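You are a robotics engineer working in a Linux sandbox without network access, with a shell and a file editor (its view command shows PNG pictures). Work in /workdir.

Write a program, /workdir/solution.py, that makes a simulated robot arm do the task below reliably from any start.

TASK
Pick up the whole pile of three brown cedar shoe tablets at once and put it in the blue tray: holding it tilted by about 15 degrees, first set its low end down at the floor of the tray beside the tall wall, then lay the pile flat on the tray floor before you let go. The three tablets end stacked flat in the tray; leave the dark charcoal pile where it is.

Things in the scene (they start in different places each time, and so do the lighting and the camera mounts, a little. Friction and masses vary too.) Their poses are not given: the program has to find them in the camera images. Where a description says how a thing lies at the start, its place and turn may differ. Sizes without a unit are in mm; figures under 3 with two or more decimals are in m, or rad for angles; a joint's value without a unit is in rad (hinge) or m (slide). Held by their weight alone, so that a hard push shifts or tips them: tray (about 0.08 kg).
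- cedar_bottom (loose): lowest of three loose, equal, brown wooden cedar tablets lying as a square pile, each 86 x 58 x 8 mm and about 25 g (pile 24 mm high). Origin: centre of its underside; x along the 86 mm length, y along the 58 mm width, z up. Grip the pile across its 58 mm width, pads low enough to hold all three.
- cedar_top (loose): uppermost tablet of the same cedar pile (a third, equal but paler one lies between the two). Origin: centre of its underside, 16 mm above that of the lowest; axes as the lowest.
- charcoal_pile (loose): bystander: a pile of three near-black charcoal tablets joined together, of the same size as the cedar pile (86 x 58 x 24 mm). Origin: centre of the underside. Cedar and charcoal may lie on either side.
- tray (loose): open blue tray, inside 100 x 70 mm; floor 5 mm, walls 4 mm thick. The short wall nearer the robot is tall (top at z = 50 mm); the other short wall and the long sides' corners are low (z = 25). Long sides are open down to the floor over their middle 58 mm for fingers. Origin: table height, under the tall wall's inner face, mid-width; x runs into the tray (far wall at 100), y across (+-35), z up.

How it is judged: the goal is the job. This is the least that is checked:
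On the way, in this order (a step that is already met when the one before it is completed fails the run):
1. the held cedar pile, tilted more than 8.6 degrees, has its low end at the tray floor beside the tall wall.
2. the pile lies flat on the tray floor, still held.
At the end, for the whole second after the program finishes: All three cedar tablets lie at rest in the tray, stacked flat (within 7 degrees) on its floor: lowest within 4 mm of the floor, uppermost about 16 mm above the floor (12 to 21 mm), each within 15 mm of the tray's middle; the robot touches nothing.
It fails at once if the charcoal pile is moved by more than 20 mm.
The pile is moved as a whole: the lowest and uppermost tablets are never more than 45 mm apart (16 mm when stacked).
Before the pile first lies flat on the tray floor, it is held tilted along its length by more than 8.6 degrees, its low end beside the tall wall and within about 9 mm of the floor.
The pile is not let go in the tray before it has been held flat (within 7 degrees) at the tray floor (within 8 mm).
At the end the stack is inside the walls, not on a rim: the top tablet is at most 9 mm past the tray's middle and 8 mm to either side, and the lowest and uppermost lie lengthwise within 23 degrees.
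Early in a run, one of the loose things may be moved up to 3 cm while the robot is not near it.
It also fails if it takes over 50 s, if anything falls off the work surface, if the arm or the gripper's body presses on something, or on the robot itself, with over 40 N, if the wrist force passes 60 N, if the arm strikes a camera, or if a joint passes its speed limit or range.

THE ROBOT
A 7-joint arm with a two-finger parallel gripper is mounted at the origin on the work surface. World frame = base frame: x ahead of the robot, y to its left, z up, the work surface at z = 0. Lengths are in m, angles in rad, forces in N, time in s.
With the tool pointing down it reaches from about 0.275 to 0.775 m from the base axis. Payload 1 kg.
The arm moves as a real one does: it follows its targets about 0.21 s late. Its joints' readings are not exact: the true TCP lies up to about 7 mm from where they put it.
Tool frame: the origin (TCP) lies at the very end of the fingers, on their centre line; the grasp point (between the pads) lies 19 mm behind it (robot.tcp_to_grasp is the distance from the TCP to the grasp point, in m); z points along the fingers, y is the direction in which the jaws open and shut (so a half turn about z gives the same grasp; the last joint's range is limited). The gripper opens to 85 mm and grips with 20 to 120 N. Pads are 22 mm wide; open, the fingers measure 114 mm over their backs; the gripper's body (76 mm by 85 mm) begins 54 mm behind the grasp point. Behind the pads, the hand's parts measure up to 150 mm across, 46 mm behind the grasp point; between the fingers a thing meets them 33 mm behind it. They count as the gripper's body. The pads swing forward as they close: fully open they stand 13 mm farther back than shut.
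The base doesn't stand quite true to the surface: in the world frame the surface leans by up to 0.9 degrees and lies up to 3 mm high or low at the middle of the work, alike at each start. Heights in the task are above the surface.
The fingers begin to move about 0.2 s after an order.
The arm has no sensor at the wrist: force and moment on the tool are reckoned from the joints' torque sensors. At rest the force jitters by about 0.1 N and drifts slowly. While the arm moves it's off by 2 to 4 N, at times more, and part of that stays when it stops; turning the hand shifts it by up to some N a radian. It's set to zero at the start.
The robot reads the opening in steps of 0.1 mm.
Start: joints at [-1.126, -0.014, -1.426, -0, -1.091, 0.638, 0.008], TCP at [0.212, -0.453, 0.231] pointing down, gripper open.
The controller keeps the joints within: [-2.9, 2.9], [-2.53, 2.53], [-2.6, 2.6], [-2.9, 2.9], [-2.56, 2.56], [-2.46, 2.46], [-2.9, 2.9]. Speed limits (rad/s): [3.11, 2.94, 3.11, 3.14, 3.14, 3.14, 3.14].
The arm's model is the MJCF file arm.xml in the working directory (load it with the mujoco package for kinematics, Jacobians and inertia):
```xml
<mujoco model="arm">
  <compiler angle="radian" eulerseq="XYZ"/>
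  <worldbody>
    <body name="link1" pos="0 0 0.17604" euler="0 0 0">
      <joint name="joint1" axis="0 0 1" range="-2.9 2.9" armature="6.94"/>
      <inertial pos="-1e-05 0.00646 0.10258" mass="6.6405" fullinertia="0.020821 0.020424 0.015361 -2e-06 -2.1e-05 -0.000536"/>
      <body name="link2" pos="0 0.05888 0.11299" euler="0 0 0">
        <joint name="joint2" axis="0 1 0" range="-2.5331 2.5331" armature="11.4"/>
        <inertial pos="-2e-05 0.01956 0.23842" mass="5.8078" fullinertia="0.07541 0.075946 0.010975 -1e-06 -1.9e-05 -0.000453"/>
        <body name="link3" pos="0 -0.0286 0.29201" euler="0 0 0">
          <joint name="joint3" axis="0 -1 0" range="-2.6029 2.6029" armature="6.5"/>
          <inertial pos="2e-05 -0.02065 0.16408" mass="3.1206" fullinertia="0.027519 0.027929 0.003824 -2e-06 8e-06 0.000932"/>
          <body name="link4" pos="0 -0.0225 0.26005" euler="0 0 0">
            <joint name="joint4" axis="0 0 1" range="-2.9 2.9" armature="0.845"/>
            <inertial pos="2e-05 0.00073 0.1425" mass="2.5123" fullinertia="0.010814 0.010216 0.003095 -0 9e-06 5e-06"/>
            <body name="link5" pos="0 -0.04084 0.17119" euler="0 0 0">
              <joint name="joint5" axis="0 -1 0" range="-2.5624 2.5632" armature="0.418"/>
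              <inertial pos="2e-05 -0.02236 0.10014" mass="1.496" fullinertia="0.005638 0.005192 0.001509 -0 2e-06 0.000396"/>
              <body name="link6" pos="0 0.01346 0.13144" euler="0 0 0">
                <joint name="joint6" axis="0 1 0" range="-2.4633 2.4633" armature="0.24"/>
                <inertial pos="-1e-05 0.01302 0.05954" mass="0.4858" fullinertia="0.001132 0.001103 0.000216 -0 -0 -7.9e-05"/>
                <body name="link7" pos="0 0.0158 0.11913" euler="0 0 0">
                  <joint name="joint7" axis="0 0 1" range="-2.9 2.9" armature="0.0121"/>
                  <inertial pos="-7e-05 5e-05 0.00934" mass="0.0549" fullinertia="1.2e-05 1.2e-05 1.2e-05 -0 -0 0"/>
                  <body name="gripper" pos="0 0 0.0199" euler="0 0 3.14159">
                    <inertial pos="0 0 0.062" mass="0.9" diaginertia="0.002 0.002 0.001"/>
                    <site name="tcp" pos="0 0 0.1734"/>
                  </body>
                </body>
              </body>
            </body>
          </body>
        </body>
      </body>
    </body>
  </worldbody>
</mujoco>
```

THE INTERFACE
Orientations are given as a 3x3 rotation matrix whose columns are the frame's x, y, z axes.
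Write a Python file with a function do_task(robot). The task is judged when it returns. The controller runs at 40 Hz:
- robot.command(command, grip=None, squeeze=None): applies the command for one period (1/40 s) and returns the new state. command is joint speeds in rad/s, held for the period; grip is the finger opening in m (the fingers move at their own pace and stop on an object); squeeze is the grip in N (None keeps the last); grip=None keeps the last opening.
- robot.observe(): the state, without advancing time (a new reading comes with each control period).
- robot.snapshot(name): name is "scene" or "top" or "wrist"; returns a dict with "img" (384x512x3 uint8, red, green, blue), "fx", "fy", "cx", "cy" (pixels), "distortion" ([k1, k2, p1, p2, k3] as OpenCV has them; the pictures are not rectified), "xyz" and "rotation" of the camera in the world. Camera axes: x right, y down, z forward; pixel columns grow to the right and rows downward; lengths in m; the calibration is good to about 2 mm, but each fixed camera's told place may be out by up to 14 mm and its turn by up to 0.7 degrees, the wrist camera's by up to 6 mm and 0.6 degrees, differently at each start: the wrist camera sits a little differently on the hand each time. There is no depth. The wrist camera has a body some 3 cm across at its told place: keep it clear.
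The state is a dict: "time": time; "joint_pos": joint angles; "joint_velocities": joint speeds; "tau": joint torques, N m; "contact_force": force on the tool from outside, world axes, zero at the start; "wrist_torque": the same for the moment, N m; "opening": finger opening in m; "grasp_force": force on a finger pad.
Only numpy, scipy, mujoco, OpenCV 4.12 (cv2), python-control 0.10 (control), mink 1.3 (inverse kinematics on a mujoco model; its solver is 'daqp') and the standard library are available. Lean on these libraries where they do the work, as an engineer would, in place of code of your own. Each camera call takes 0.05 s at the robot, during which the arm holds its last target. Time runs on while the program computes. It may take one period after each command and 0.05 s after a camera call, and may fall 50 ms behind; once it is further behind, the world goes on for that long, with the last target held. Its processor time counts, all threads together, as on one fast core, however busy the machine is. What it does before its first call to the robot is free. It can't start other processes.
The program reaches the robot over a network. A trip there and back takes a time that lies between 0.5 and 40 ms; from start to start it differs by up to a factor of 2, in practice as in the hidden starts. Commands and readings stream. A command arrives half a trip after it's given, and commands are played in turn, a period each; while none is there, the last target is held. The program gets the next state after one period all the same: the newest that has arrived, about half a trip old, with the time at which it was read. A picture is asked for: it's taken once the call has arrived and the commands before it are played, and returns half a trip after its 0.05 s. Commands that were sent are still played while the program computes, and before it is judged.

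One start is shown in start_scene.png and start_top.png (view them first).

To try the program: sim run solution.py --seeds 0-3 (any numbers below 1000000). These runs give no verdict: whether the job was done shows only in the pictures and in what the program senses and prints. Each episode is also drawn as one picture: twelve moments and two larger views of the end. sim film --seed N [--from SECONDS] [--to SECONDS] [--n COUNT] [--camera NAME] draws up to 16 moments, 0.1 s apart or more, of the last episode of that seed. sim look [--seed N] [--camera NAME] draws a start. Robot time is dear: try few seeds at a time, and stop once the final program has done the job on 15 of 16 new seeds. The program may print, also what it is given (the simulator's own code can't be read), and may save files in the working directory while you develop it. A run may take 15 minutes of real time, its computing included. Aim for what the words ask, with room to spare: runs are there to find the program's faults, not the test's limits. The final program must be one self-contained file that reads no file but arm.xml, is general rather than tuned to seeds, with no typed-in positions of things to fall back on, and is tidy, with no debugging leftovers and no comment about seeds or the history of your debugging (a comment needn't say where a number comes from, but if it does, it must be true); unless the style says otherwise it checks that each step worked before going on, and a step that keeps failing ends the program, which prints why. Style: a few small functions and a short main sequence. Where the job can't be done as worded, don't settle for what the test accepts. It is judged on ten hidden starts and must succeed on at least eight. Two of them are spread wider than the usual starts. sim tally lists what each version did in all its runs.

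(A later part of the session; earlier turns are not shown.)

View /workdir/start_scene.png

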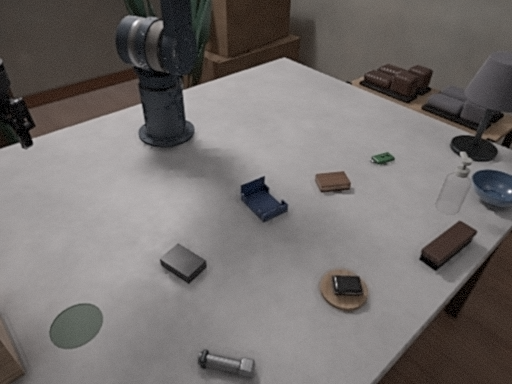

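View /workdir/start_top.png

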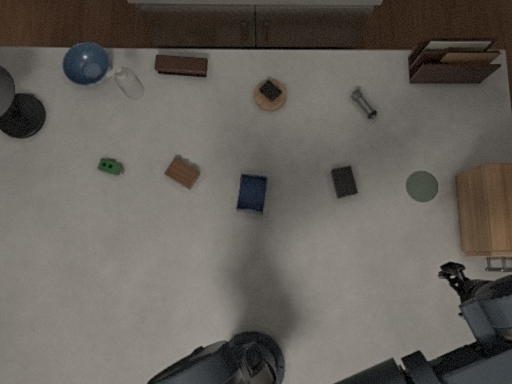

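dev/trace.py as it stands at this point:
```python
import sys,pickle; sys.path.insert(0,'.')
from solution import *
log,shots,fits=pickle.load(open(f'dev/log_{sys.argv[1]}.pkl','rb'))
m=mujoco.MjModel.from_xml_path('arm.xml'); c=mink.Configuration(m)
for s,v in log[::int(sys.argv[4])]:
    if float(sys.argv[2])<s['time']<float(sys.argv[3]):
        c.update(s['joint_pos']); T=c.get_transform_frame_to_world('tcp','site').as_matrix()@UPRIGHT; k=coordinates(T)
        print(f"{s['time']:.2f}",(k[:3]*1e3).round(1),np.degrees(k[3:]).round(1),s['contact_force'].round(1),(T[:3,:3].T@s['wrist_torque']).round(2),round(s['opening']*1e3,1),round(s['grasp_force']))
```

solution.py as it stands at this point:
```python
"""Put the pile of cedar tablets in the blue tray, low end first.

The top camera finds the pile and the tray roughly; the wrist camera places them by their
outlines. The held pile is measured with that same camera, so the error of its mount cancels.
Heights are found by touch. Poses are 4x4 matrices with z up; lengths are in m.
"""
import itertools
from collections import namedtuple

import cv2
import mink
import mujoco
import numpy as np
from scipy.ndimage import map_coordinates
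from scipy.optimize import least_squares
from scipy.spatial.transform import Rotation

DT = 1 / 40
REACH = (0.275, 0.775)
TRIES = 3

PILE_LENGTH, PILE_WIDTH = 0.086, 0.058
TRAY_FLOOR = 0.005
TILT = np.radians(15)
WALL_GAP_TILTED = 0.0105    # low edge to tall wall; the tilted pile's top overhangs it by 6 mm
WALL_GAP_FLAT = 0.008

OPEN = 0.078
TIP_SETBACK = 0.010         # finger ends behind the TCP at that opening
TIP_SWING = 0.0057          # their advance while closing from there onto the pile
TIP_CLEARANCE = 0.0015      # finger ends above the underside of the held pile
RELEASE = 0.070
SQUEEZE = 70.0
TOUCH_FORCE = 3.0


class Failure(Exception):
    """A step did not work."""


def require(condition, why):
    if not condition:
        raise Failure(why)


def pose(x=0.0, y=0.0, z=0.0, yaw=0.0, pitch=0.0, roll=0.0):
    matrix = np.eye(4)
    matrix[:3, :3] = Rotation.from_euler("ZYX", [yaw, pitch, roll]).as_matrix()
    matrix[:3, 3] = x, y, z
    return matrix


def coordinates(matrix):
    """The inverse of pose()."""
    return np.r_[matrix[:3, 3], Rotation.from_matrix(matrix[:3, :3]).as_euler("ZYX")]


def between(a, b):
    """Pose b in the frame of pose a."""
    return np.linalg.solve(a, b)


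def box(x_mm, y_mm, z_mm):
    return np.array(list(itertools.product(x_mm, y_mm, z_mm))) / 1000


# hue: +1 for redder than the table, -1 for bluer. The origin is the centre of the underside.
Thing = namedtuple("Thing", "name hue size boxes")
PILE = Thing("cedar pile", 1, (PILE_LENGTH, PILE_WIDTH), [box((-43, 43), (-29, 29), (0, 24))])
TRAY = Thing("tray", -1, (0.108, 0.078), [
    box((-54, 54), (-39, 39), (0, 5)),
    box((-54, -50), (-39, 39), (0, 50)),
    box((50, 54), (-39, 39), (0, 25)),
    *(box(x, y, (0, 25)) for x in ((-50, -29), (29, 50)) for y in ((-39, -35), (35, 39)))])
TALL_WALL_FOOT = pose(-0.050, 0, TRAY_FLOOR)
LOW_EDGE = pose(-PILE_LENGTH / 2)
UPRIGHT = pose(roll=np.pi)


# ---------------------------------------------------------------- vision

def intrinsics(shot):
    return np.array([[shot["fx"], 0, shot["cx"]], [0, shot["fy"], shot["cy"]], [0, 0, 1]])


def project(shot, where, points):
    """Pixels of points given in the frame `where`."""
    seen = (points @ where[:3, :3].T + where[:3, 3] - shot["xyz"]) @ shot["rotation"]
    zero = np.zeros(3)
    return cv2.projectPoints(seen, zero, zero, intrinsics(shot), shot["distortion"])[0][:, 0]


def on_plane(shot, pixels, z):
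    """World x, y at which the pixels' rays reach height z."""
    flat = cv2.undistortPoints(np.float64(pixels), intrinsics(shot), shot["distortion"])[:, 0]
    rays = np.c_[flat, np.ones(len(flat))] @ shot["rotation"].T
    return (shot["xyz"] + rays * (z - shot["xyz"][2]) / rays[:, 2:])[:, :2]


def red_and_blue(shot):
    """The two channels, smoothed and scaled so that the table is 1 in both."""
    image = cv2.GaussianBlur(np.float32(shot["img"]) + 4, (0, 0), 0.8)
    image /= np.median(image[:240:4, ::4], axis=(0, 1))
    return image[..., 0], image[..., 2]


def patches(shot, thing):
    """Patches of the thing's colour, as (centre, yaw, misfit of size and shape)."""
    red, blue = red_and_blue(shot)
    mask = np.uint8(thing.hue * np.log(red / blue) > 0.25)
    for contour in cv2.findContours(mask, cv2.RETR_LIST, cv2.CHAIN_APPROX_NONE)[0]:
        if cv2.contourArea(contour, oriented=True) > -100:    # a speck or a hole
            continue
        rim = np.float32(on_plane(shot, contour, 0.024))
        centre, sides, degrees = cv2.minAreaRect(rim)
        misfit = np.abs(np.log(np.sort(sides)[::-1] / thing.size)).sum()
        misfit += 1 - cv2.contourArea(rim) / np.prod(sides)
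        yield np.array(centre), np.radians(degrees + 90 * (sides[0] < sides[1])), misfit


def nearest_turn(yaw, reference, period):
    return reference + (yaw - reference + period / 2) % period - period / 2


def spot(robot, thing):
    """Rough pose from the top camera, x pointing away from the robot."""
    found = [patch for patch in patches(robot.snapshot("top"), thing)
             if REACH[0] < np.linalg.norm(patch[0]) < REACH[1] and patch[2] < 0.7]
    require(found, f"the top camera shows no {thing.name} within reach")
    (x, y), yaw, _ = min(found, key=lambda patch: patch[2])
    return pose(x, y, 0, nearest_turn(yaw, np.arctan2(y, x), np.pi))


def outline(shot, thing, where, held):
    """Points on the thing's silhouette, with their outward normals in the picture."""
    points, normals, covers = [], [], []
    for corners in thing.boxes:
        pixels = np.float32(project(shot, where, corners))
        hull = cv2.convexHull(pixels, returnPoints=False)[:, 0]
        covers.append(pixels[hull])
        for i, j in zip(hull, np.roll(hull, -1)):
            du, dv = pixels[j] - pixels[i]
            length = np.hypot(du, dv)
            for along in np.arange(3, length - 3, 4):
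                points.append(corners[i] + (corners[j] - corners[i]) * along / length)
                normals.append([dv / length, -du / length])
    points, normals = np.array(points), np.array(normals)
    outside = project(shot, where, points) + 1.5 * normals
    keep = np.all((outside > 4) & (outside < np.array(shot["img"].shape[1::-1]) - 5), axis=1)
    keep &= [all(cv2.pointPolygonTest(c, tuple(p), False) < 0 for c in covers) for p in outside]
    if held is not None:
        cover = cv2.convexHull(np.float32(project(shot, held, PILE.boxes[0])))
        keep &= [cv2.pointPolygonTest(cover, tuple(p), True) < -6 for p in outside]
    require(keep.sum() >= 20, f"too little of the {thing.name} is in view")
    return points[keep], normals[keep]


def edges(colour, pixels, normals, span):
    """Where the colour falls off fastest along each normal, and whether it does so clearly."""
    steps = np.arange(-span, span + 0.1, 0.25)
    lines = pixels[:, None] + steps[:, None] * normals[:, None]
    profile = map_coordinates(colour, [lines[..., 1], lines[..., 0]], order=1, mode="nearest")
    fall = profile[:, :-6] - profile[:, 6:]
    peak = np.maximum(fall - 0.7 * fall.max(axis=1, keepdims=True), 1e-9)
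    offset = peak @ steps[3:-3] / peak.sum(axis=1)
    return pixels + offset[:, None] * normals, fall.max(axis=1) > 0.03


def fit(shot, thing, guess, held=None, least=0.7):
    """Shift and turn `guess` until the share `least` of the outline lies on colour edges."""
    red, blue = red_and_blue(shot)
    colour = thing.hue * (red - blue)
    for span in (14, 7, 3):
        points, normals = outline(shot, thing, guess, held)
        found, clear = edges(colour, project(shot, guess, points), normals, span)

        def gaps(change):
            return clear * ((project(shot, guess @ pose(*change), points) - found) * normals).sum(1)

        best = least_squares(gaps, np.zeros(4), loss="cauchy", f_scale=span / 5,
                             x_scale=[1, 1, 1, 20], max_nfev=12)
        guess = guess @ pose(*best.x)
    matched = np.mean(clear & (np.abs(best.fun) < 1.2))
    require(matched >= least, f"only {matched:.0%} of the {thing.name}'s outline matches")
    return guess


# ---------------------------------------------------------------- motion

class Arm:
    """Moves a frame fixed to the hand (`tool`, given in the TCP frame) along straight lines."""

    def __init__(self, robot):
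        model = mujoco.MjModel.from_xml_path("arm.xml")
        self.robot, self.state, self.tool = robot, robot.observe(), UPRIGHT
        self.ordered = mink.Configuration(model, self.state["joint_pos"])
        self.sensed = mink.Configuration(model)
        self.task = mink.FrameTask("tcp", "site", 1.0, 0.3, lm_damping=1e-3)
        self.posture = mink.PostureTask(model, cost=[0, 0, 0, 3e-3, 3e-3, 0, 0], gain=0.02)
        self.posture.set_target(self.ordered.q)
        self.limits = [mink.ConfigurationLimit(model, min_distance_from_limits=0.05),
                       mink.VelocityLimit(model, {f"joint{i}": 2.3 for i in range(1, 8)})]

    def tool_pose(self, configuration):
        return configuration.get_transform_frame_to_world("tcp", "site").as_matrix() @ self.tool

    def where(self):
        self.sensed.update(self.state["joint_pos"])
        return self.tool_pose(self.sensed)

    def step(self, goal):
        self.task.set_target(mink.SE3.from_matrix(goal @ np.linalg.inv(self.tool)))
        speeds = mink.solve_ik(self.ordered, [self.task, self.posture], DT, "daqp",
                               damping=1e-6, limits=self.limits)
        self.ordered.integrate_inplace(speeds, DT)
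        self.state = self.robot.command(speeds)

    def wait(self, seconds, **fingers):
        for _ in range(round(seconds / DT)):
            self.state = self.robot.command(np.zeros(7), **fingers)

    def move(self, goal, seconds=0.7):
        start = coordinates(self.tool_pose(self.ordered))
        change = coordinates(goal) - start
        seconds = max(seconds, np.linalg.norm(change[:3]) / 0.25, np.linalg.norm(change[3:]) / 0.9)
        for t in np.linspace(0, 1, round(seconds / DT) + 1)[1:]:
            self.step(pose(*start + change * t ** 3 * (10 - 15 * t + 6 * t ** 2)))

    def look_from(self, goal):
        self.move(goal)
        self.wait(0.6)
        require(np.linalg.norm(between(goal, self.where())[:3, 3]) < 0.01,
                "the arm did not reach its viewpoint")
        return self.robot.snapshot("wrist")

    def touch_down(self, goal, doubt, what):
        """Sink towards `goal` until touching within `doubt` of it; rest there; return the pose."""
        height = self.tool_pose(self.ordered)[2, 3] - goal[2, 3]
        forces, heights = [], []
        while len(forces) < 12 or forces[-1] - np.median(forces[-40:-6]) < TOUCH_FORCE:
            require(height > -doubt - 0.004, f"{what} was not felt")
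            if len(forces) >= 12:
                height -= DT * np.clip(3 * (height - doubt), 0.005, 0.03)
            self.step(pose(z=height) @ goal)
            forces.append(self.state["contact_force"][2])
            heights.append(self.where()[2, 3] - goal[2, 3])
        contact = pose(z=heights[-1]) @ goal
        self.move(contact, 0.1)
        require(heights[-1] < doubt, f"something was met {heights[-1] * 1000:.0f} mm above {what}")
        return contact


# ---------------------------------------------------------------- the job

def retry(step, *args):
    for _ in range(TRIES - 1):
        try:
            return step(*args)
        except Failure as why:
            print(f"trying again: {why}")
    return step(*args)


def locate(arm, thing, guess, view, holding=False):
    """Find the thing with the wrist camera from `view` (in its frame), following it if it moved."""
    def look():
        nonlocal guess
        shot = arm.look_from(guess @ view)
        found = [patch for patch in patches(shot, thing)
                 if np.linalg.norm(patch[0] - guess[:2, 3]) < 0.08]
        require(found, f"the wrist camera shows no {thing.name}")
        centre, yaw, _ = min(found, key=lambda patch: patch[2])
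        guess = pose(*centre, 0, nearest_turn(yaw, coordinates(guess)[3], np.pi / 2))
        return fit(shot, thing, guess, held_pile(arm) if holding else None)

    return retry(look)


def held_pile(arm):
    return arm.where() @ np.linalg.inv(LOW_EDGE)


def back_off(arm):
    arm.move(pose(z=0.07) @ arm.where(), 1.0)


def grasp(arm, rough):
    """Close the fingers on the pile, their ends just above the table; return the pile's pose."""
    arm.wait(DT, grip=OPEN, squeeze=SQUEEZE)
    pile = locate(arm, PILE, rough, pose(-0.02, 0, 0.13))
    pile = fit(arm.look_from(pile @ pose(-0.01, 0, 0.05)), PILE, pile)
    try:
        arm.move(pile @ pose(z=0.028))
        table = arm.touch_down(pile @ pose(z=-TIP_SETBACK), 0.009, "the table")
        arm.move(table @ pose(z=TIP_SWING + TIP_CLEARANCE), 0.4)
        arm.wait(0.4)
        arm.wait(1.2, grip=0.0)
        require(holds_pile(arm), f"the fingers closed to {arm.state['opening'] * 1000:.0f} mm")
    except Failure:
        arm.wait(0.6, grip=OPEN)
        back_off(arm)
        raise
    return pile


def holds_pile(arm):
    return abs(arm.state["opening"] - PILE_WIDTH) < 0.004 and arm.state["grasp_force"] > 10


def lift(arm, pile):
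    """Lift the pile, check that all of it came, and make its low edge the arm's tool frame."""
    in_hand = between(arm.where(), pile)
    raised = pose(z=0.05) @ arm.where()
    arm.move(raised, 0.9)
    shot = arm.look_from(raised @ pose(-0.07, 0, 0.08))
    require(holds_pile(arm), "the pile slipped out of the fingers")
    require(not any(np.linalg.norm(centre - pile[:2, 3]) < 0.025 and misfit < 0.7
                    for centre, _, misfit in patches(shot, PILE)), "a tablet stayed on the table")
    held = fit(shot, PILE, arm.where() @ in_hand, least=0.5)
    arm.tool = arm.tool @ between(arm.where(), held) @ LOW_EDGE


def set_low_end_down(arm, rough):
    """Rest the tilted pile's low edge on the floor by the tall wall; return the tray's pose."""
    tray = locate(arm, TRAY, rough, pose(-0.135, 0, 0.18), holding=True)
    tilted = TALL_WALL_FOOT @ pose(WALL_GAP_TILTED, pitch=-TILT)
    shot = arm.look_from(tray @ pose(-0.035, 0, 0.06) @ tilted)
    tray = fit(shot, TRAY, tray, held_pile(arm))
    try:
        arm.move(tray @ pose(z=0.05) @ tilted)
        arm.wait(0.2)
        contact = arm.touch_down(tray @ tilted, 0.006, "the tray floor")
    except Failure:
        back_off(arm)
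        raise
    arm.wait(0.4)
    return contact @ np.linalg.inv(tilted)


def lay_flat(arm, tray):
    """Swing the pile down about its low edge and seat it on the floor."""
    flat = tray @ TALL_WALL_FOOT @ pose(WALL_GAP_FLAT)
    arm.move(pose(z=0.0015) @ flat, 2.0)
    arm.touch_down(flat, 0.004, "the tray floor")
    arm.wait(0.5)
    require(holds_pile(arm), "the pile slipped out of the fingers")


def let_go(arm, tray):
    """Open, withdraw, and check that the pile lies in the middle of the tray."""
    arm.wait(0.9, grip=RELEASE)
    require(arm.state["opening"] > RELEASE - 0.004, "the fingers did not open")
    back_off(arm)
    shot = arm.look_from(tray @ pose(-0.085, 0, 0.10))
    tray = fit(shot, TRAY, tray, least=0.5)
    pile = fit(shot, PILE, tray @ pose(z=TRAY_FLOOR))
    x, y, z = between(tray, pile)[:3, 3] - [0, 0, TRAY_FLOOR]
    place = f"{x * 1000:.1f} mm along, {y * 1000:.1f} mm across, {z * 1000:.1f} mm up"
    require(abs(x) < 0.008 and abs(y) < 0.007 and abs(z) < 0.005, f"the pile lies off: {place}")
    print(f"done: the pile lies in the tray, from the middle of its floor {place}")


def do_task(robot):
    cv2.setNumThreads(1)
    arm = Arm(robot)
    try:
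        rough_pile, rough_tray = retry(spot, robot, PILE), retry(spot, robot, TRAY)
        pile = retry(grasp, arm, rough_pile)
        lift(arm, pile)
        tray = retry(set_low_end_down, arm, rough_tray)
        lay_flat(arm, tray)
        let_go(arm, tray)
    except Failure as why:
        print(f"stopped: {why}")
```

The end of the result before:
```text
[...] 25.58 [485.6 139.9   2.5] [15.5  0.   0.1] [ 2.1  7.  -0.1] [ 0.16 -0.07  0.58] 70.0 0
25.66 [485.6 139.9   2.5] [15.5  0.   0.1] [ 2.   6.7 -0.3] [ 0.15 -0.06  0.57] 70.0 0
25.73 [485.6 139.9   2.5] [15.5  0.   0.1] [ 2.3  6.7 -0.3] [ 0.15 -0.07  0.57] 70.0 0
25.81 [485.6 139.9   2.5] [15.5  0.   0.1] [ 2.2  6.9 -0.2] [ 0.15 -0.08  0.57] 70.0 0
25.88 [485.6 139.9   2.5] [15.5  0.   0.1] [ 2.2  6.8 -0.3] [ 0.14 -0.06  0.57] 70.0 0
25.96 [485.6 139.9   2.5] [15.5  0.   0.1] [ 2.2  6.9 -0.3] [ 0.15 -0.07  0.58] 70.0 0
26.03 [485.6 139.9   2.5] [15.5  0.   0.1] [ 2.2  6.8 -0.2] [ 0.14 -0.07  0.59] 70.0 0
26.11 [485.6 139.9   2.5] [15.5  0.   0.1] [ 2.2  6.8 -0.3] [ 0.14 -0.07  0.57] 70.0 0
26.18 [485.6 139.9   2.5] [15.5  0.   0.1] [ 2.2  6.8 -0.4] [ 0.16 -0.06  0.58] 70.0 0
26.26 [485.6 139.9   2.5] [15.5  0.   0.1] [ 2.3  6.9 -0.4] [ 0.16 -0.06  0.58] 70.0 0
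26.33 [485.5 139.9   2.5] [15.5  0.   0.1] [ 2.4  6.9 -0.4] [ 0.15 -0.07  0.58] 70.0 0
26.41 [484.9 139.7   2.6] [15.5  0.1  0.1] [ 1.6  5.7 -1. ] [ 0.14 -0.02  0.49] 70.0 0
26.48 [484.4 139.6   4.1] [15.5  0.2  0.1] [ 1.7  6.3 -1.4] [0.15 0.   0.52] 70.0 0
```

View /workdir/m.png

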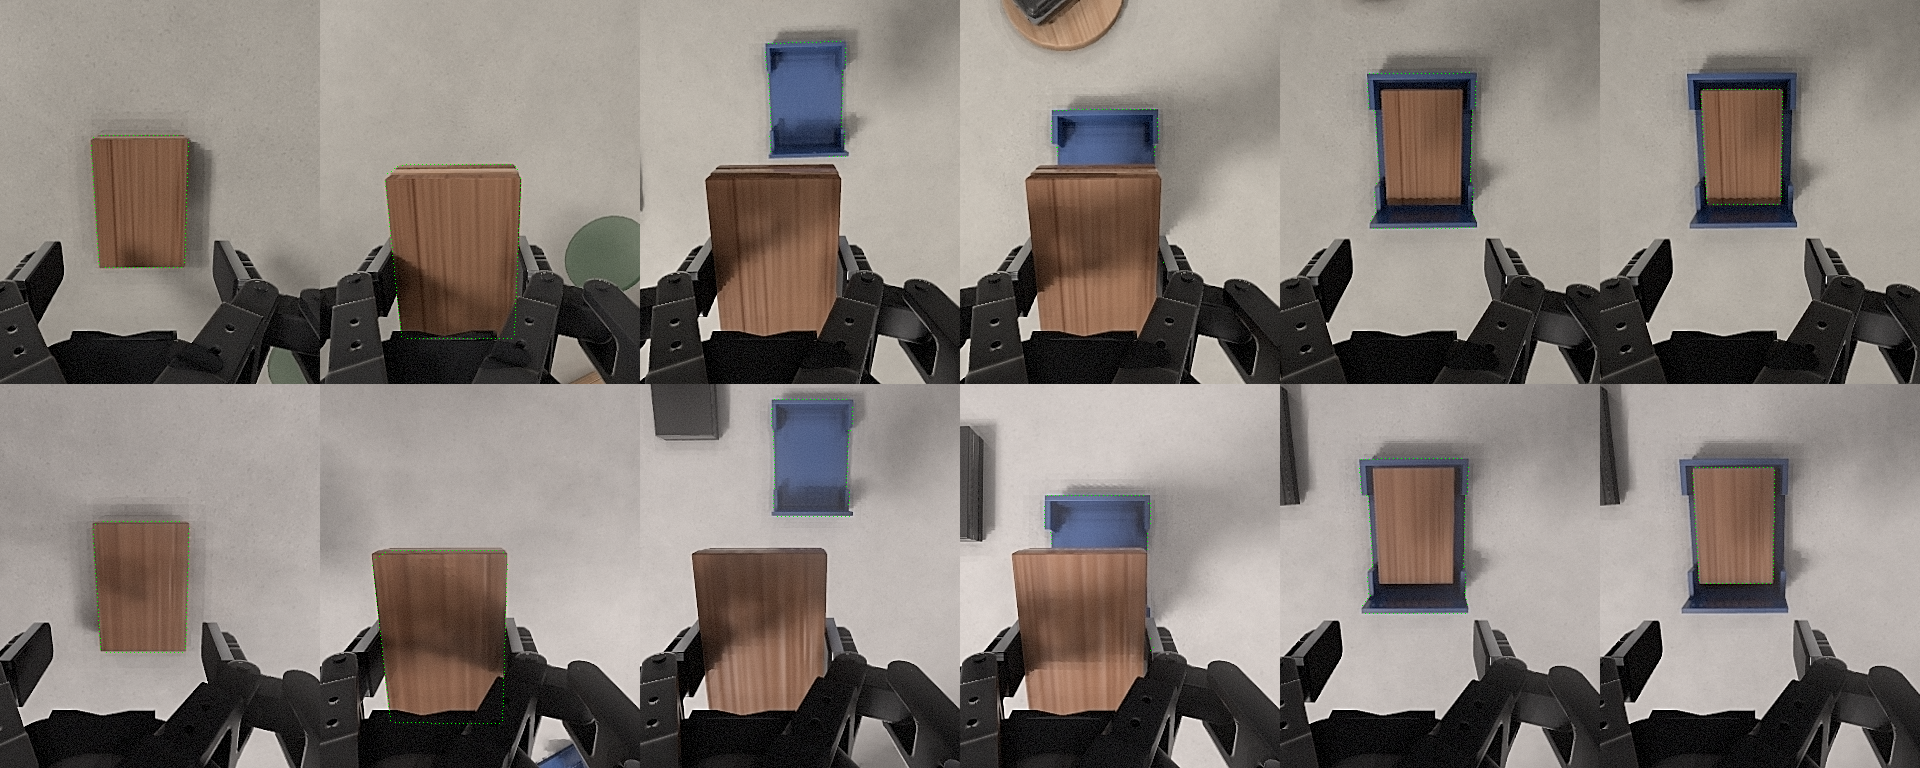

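```bash
cd /workdir; cat > dev/zoom.py <<'E'
import sys,pickle; sys.path.insert(0,'.')
from solution import *
rows=[]
for f in sys.argv[1:]:
    log,shots,fits=pickle.load(open(f'dev/log_{f}.pkl','rb')); ims=[]
    for shot,name,g,held,r in [fits[i] for i in (1,2,4,6)]:
        w=held if held is not None else r
        im=cv2.resize(shot['img'][...,::-1],None,fx=5,fy=5,interpolation=cv2.INTER_CUBIC)
        im=cv2.convertScaleAbs(im,alpha=1.4)
        for z in (0,.024):
          uv=project(shot,w,np.array([[.043,y,z] for y in np.linspace(-.029,.029,15)]))
          for u in uv: cv2.circle(im,tuple(np.int32(u*5+2.5)),1,(0,255,0),-1)
        m=np.int32(uv.mean(0)*5); ims.append(im[m[1]-130:m[1]+100,m[0]-400:m[0]+400])
    rows.append(np.vstack(ims))
cv2.imwrite('m.png',np.hstack(rows))
E
python dev/zoom.py 27271 24520; python dev/trace.py 27271 21.5 26 5
```

View /workdir/m.png

```text
21.51 [563.1  11.3  14.1] [-16.7 -15.   -0.1] [-5.6  0.2 -2.5] [-0.27  1.16  0.24] 56.7 76
21.63 [563.1  11.3  13.4] [-16.7 -15.   -0.1] [-5.3 -0.6 -3.4] [-0.42  1.16  0.23] 56.7 76
21.76 [563.1  11.3  12.8] [-16.7 -15.   -0.1] [-4.9  0.2 -2.9] [-0.26  1.1   0.23] 56.7 76
21.88 [563.2  11.3  12.3] [-16.7 -15.   -0.1] [-5.7 -0.2  2.3] [-0.37  1.12  0.22] 56.7 76
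22.01 [563.3  11.3  12.1] [-16.7 -15.   -0.1] [-6.6  0.   5.9] [-0.41  1.25  0.25] 56.7 77
22.13 [563.3  11.3  12.1] [-16.7 -15.   -0.1] [-6.1  0.   5.9] [-0.39  1.15  0.24] 56.7 77
22.26 [563.3  11.3  12.1] [-16.7 -15.   -0.1] [-5.9  0.1  5.9] [-0.36  1.12  0.23] 56.7 77
22.38 [563.3  11.3  12.1] [-16.7 -15.   -0.1] [-5.8  0.1  5.9] [-0.35  1.11  0.23] 56.7 77
22.51 [563.3  11.3  12.1] [-16.7 -15.   -0.1] [-5.7  0.2  6. ] [-0.33  1.09  0.23] 56.7 77
22.63 [563.3  11.3  12.1] [-16.7 -15.   -0.1] [-5.8  0.2  4.7] [-0.33  1.13  0.23] 56.7 77
22.76 [563.5  11.3  12.3] [-16.7 -15.   -0.1] [-6.3 -0.3  1.2] [-0.42  1.21  0.22] 56.7 76
22.88 [563.8  11.5  12.3] [-16.5 -14.7  -0.2] [-5.3  0.2 -0.9] [-0.23  1.08  0.24] 56.7 76
23.01 [563.6  12.2  11.9] [-16.5 -13.9  -0.2] [-5.9 -1.8 -0.6] [-0.57  1.02  0.19] 56.7 76
23.13 [563.4  11.7  11.3] [-16.6 -12.9  -0.1] [-5.2 -1.2 -2.3] [-0.5   1.02  0.2 ] 56.7 76
23.26 [563.4  11.4  10.6] [-16.7 -11.6  -0.1] [-6.5 -0.2 -1.9] [-0.33  1.25  0.27] 56.7 76
23.38 [563.5  11.3   9.7] [-16.7 -10.1  -0.1] [-6.2 -1.1 -2.2] [-0.5   1.15  0.24] 56.7 76
23.51 [563.4  11.3   8.7] [-16.8  -8.5  -0.1] [-6.  -0.7 -1.6] [-0.43  1.06  0.23] 56.7 76
23.63 [563.3  11.3   7.5] [-16.8  -6.8  -0.1] [-6.4 -1.9 -1.8] [-0.64  1.08  0.22] 56.7 76
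23.76 [563.2  11.4   6.5] [-16.8  -5.1  -0.1] [-5.8 -1.  -1.5] [-0.47  1.    0.22] 56.7 76
23.88 [563.   11.5   5.5] [-16.8  -3.6  -0.1] [-5.8 -1.1 -1.6] [-0.51  0.98  0.22] 56.7 76
24.01 [562.8  11.6   4.7] [-16.8  -2.3  -0.1] [-5.8 -1.1 -1.7] [-0.53  0.95  0.21] 56.7 76
24.13 [562.6  11.6   4.1] [-16.7  -1.4  -0.1] [-5.  -1.1 -1.1] [-0.49  0.83  0.19] 56.7 76
24.26 [562.5  11.7   3.6] [-16.7  -0.7  -0.1] [-4.7 -1.2 -0.3] [-0.44  0.75  0.17] 56.7 76
24.38 [562.3  11.8   3.4] [-16.7  -0.3  -0.1] [-5.  -2.   0.4] [-0.57  0.75  0.15] 56.7 76
24.51 [562.1  11.8   3.3] [-16.7  -0.1  -0.1] [-5.9 -1.5  0. ] [-0.52  0.92  0.21] 56.7 76
24.63 [562.   11.8   3.3] [-16.7  -0.1  -0.1] [-5.9 -0.9 -0.1] [-0.43  0.93  0.22] 56.7 76
24.76 [562.   11.8   3.3] [-16.7  -0.   -0.1] [-6.4 -0.7 -0. ] [-0.43  1.02  0.23] 56.7 76
24.88 [562.   11.8   3.2] [-16.7  -0.   -0.1] [-6.7 -0.7  2. ] [-0.49  1.16  0.23] 56.7 76
25.01 [562.   11.8   3. ] [-16.7  -0.   -0.1] [-6.7 -0.9  5.5] [-0.6   1.25  0.21] 56.7 77
25.13 [562.1  11.8   3. ] [-16.7  -0.   -0.1] [-7.1 -0.7  5. ] [-0.61  1.35  0.2 ] 56.7 77
25.26 [562.1  11.8   3. ] [-16.7  -0.   -0.1] [-6.2 -0.6  4.7] [-0.55  1.17  0.21] 56.7 77
25.38 [562.   11.8   3. ] [-16.7  -0.   -0.1] [-5.2 -0.4  4.6] [-0.44  1.01  0.22] 56.7 76
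25.51 [562.   11.8   3. ] [-16.7  -0.   -0.1] [-5.3 -0.7  4.6] [-0.49  1.01  0.25] 56.7 76
25.63 [561.8  11.8   3. ] [-16.7   0.   -0.1] [-5.4 -1.   4. ] [-0.54  0.99  0.24] 56.7 76
25.76 [561.7  11.8   2.9] [-16.7   0.   -0.1] [-6.7 -1.2 -0.1] [-0.52  0.99  0.22] 59.2 0
25.88 [561.8  11.8   3. ] [-16.7   0.   -0.1] [-6.6 -1.   0.1] [-0.5   1.02  0.24] 70.0 0
```

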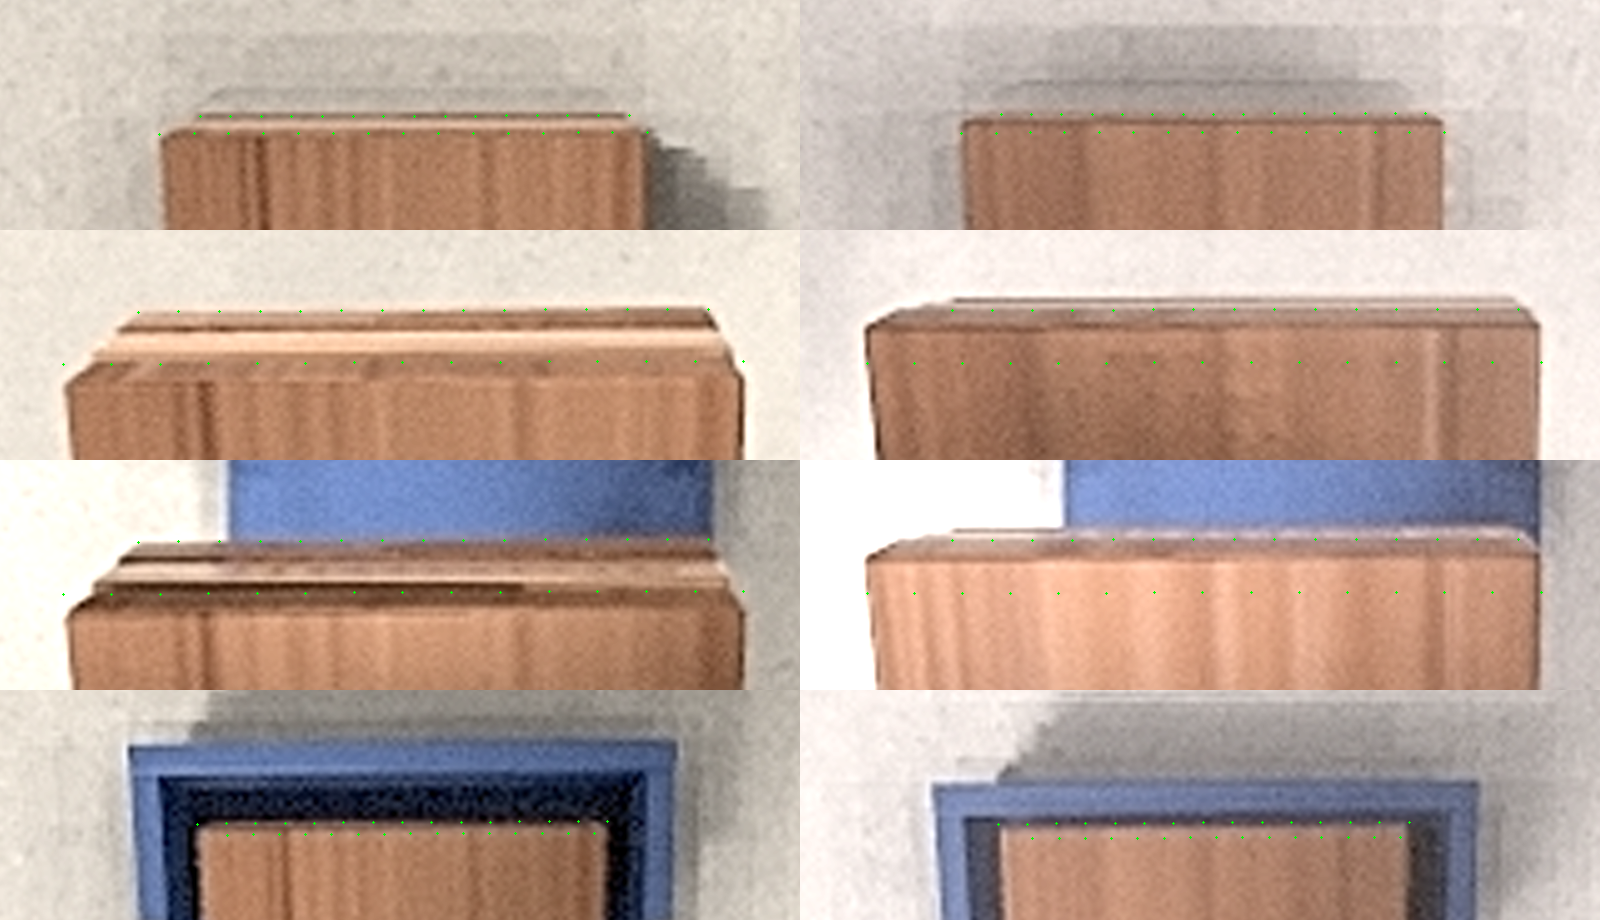

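```bash
cd /workdir; python - <<'E'
s=open('solution.py').read()
def r(a,b):
    global s
    assert s.count(a)==1,a
    s=s.replace(a,b)
r('''    for span in (14, 7, 3):
''','''    widest = SEARCH * shot["fx"] / np.linalg.norm(guess[:3, 3] - shot["xyz"])
    for span in np.geomspace(widest, 3, 3):
''')
r('''TRIES = 3
''','''TRIES = 3
SEARCH = 0.012              # how far from a guessed outline its edges are sought
''')
r("pose(-0.02, 0, 0.13))","pose(-0.04, 0, 0.13))")
r("pose(-0.01, 0, 0.05)","pose(-0.06, 0, 0.05)")
r('''    held = fit(shot, PILE, arm.where() @ in_hand, least=0.5)
    arm.tool = arm.tool @ between(arm.where(), held) @ LOW_EDGE
''','''    expected = arm.where() @ in_hand
    x, y, z, yaw, _, _ = coordinates(between(expected, fit(shot, PILE, expected, least=0.4)))
    require(np.hypot(x, z) < 0.008, "the pile shifted in the fingers")
    # Closing centres and squares the pile between the pads; its other coordinates stay as they were.
    arm.tool = arm.tool @ in_hand @ pose(y=y, yaw=yaw) @ LOW_EDGE
''')
r('''pose(z=0.0015) @ flat, 2.0)
    arm.touch_down(flat, 0.004,''','''pose(z=0.002) @ flat, 2.0)
    arm.touch_down(flat, 0.006,''')
open('solution.py','w').write(s)
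w=open('dev/wrap.py').read()
w+='''
_req=require
def require(c,why):
    if 'matches' in why: print('   ',why[5:9],end=' ')
    _req(c,why)
'''
open('dev/wrap.py','w').write(w)
E
cat solution.py dev/wrap.py > dev/run.py; sim run dev/run.py --seeds 1-5
```

```text
seed 1: ran (30.16 s)
  peaks (forces smoothed over 0.04 s; joint_speed as a share of its limit): {'wrist_N': 12.05, 'joint_speed': 0.56}
  printed:
        100% 2.4 fit cedar pile [ 462.1 -223.9   -3.4] -112.0 d [-0.3  0.3 -3.4] -0.08
        100% 3.7 fit cedar pile [ 462.  -224.6   -2.5] -112.0 d [0.7 0.2 0.8] -0.02
    8.2 touch the table 0.7 xy err [-0. -0.] tool [0. 0. 0.] 0.07798200000000001 5.594545835629106
        54%  12.5 fit cedar pile [ 495.3 -159.1  127.9] -112.1 d [-3.7  6.2  0.2] -0.01
        99%  15.6 fit tray [482.  144.6  -1.8] 15.7 d [ 0.4  0.9 -1.8] 0.63
        94%  17.0 fit tray [482.4 144.5  -2.4] 15.6 d [ 0.4 -0.2 -0.6] -0.11
    21.9 touch the tray floor -1.0 xy err [-0.2 -0.1] tool [-43.2  -5.3  -0.9] 0.056703 76.54326148331165
    25.1 touch the tray floor 1.7 xy err [ 0.1 -0. ] tool [-43.2  -5.3  -0.9] 0.056703 76.51921346783638
        75%  28.9 fit tray [482.3 144.7  -0.6] 15.7 d [-0.1  0.2  2.7] 0.09
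        100% 28.9 fit cedar pile [483.9 145.1   4.5] 15.7 d [ 1.7 -0.   0.1] -0.02
    done: the pile lies in the tray, from the middle of its floor 1.7 mm along, -0.0 mm across, 0.1 mm up
    dev/log_24520.pkl
seed 2: ran (28.66 s)
  peaks (forces smoothed over 0.04 s; joint_speed as a share of its limit): {'wrist_N': 17.53, 'joint_speed': 0.32}
  printed:
        100% 2.5 fit cedar pile [ 573.3 -265.3   -4.3] -29.2 d [-1.4  0.6 -4.3] -0.09
        100% 3.8 fit cedar pile [ 573.7 -265.1   -4.1] -29.2 d [0.2 0.4 0.2] -0.07
    8.0 touch the table 3.1 xy err [ 0.6 -0.1] tool [0. 0. 0.] 0.07798200000000001 2.27116969646886
        71%  12.2 fit cedar pile [ 513.2 -230.8  126.2] -29.5 d [-0.   0.3  0.3] -0.24
        96%  14.0 fit tray [575.6  36.   -2.4] -14.2 d [ 2.  -1.5 -2.4] -0.13
        100% 15.3 fit tray [576.7  36.2  -3.8] -14.2 d [ 1.1  0.5 -1.4] -0.0
    20.6 touch the tray floor -2.0 xy err [0.1 0.2] tool [-43.9  -0.8   1.6] 0.056703 77.56876721978188
    23.6 touch the tray floor 1.8 xy err [1.6 0.4] tool [-43.9  -0.8   1.6] 0.056703 79.01126101613045
        94%  27.4 fit tray [576.2  36.9  -2.5] -14.2 d [-0.7  0.5  3.3] -0.08
        100% 27.4 fit cedar pile [577.7  35.3   3.3] -13.7 d [ 1.9 -1.2  0.8] 0.51
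    done: the pile lies in the tray, from the middle of its floor 1.9 mm along, -1.2 mm across, 0.8 mm up
    dev/log_26353.pkl
seed 3: ran (30.16 s)
  peaks (forces smoothed over 0.04 s; joint_speed as a share of its limit): {'wrist_N': 12.45, 'joint_speed': 0.46}
  printed:
        100% 2.5 fit cedar pile [ 503.7 -199.9   -0.6] -90.6 d [-0.7  0.5 -0.6] 0.32
        100% 3.8 fit cedar pile [ 503.6 -200.5   -0.8] -90.5 d [ 0.6 -0.  -0.1] 0.05
    8.7 touch the table -0.7 xy err [0.2 0.5] tool [0. 0. 0.] 0.07798200000000001 3.3512072637677193
        60%  13.0 fit cedar pile [ 506.4 -129.6  129.9] -90.8 d [-1.1  1.9  0.6] -0.2
        98%  15.4 fit tray [ 5.661e+02 -5.970e+01 -5.000e-01] 2.7 d [ 1.7 -0.5 -0.5] -0.11
        98%  16.8 fit tray [ 5.663e+02 -6.020e+01 -3.000e-01] 2.8 d [ 0.2 -0.5  0.3] 0.06
    21.8 touch the tray floor -1.0 xy err [-0.1  0. ] tool [-43.5  -1.2  -2.2] 0.056703 77.08495192229748
    25.1 touch the tray floor 1.2 xy err [-0.2  0. ] tool [-43.5  -1.2  -2.2] 0.056703 76.95020914077759
        98%  28.9 fit tray [566.6 -60.3   0.7] 2.9 d [ 0.3 -0.1  2. ] 0.08
        100% 28.9 fit cedar pile [565.8 -59.8   6.3] 2.7 d [-0.8  0.5  0.7] -0.16
    done: the pile lies in the tray, from the middle of its floor -0.8 mm along, 0.5 mm across, 0.7 mm up
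    dev/log_27563.pkl
seed 4: ran (13.11 s)
  peaks (forces smoothed over 0.04 s; joint_speed as a share of its limit): {'wrist_N': 11.96, 'joint_speed': 0.38}
  printed:
        100% 2.8 fit cedar pile [ 580.4 -174.5   -7. ] -88.3 d [-0.7  0.2 -7. ] 0.12
        100% 4.1 fit cedar pile [ 581.6 -175.1   -7.1] -88.2 d [ 0.6  1.1 -0.1] 0.04
    7.6 touch the table 6.3 xy err [0.1 0.3] tool [0. 0. 0.] 0.07798200000000001 4.628927456215024
        37%  stopped: only 37% of the cedar pile's outline matches
    dev/log_24789.pkl
seed 5: ran (30.31 s)
  peaks (forces smoothed over 0.04 s; joint_speed as a share of its limit): {'wrist_N': 11.84, 'joint_speed': 0.51}
  printed:
        100% 3.9 fit cedar pile [582.  213.2  -4.8] -50.5 d [-1.   0.1 -4.8] 0.28
        100% 5.3 fit cedar pile [582.6 213.2  -4.2] -50.5 d [0.3 0.5 0.6] 0.06
    9.0 touch the table 4.4 xy err [-0.1 -0.3] tool [0. 0. 0.] 0.07798200000000001 4.255481382133439
        61%  13.3 fit cedar pile [537.9 268.  126.6] -50.8 d [-1.1  0.4  0.8] -0.29
        99%  15.2 fit tray [579.4 -22.4  -4.4] -7.6 d [-0.7  0.4 -4.4] 0.37
        100% 16.6 fit tray [580.5 -22.1  -3.9] -7.8 d [1.1 0.5 0.5] -0.2
    21.6 touch the tray floor -0.9 xy err [ 0.5 -0.3] tool [-43.3   0.1   2.9] 0.056703 77.40331135690212
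    25.3 touch the tray floor -0.3 xy err [ 0.1 -0. ] tool [-43.3   0.1   2.9] 0.056703 77.63554215431213
        96%  29.0 fit tray [578.7 -21.5  -3.8] -7.3 d [-1.8  0.3  1. ] 0.43
        98%  29.0 fit cedar pile [581.9 -22.8   3.9] -7.7 d [ 3.3 -0.9  2.8] -0.38
    done: the pile lies in the tray, from the middle of its floor 3.3 mm along, -0.9 mm across, 2.8 mm up
    dev/log_25938.pkl
seed 1 drawn, picture: /workdir/pics/film_11_1.png
seed 2 drawn, picture: /workdir/pics/film_11_2.png
seed 3 drawn, picture: /workdir/pics/film_11_3.png
seed 4 drawn, picture: /workdir/pics/film_11_4.png
seed 5 drawn, picture: /workdir/pics/film_11_5.png
5 run
```

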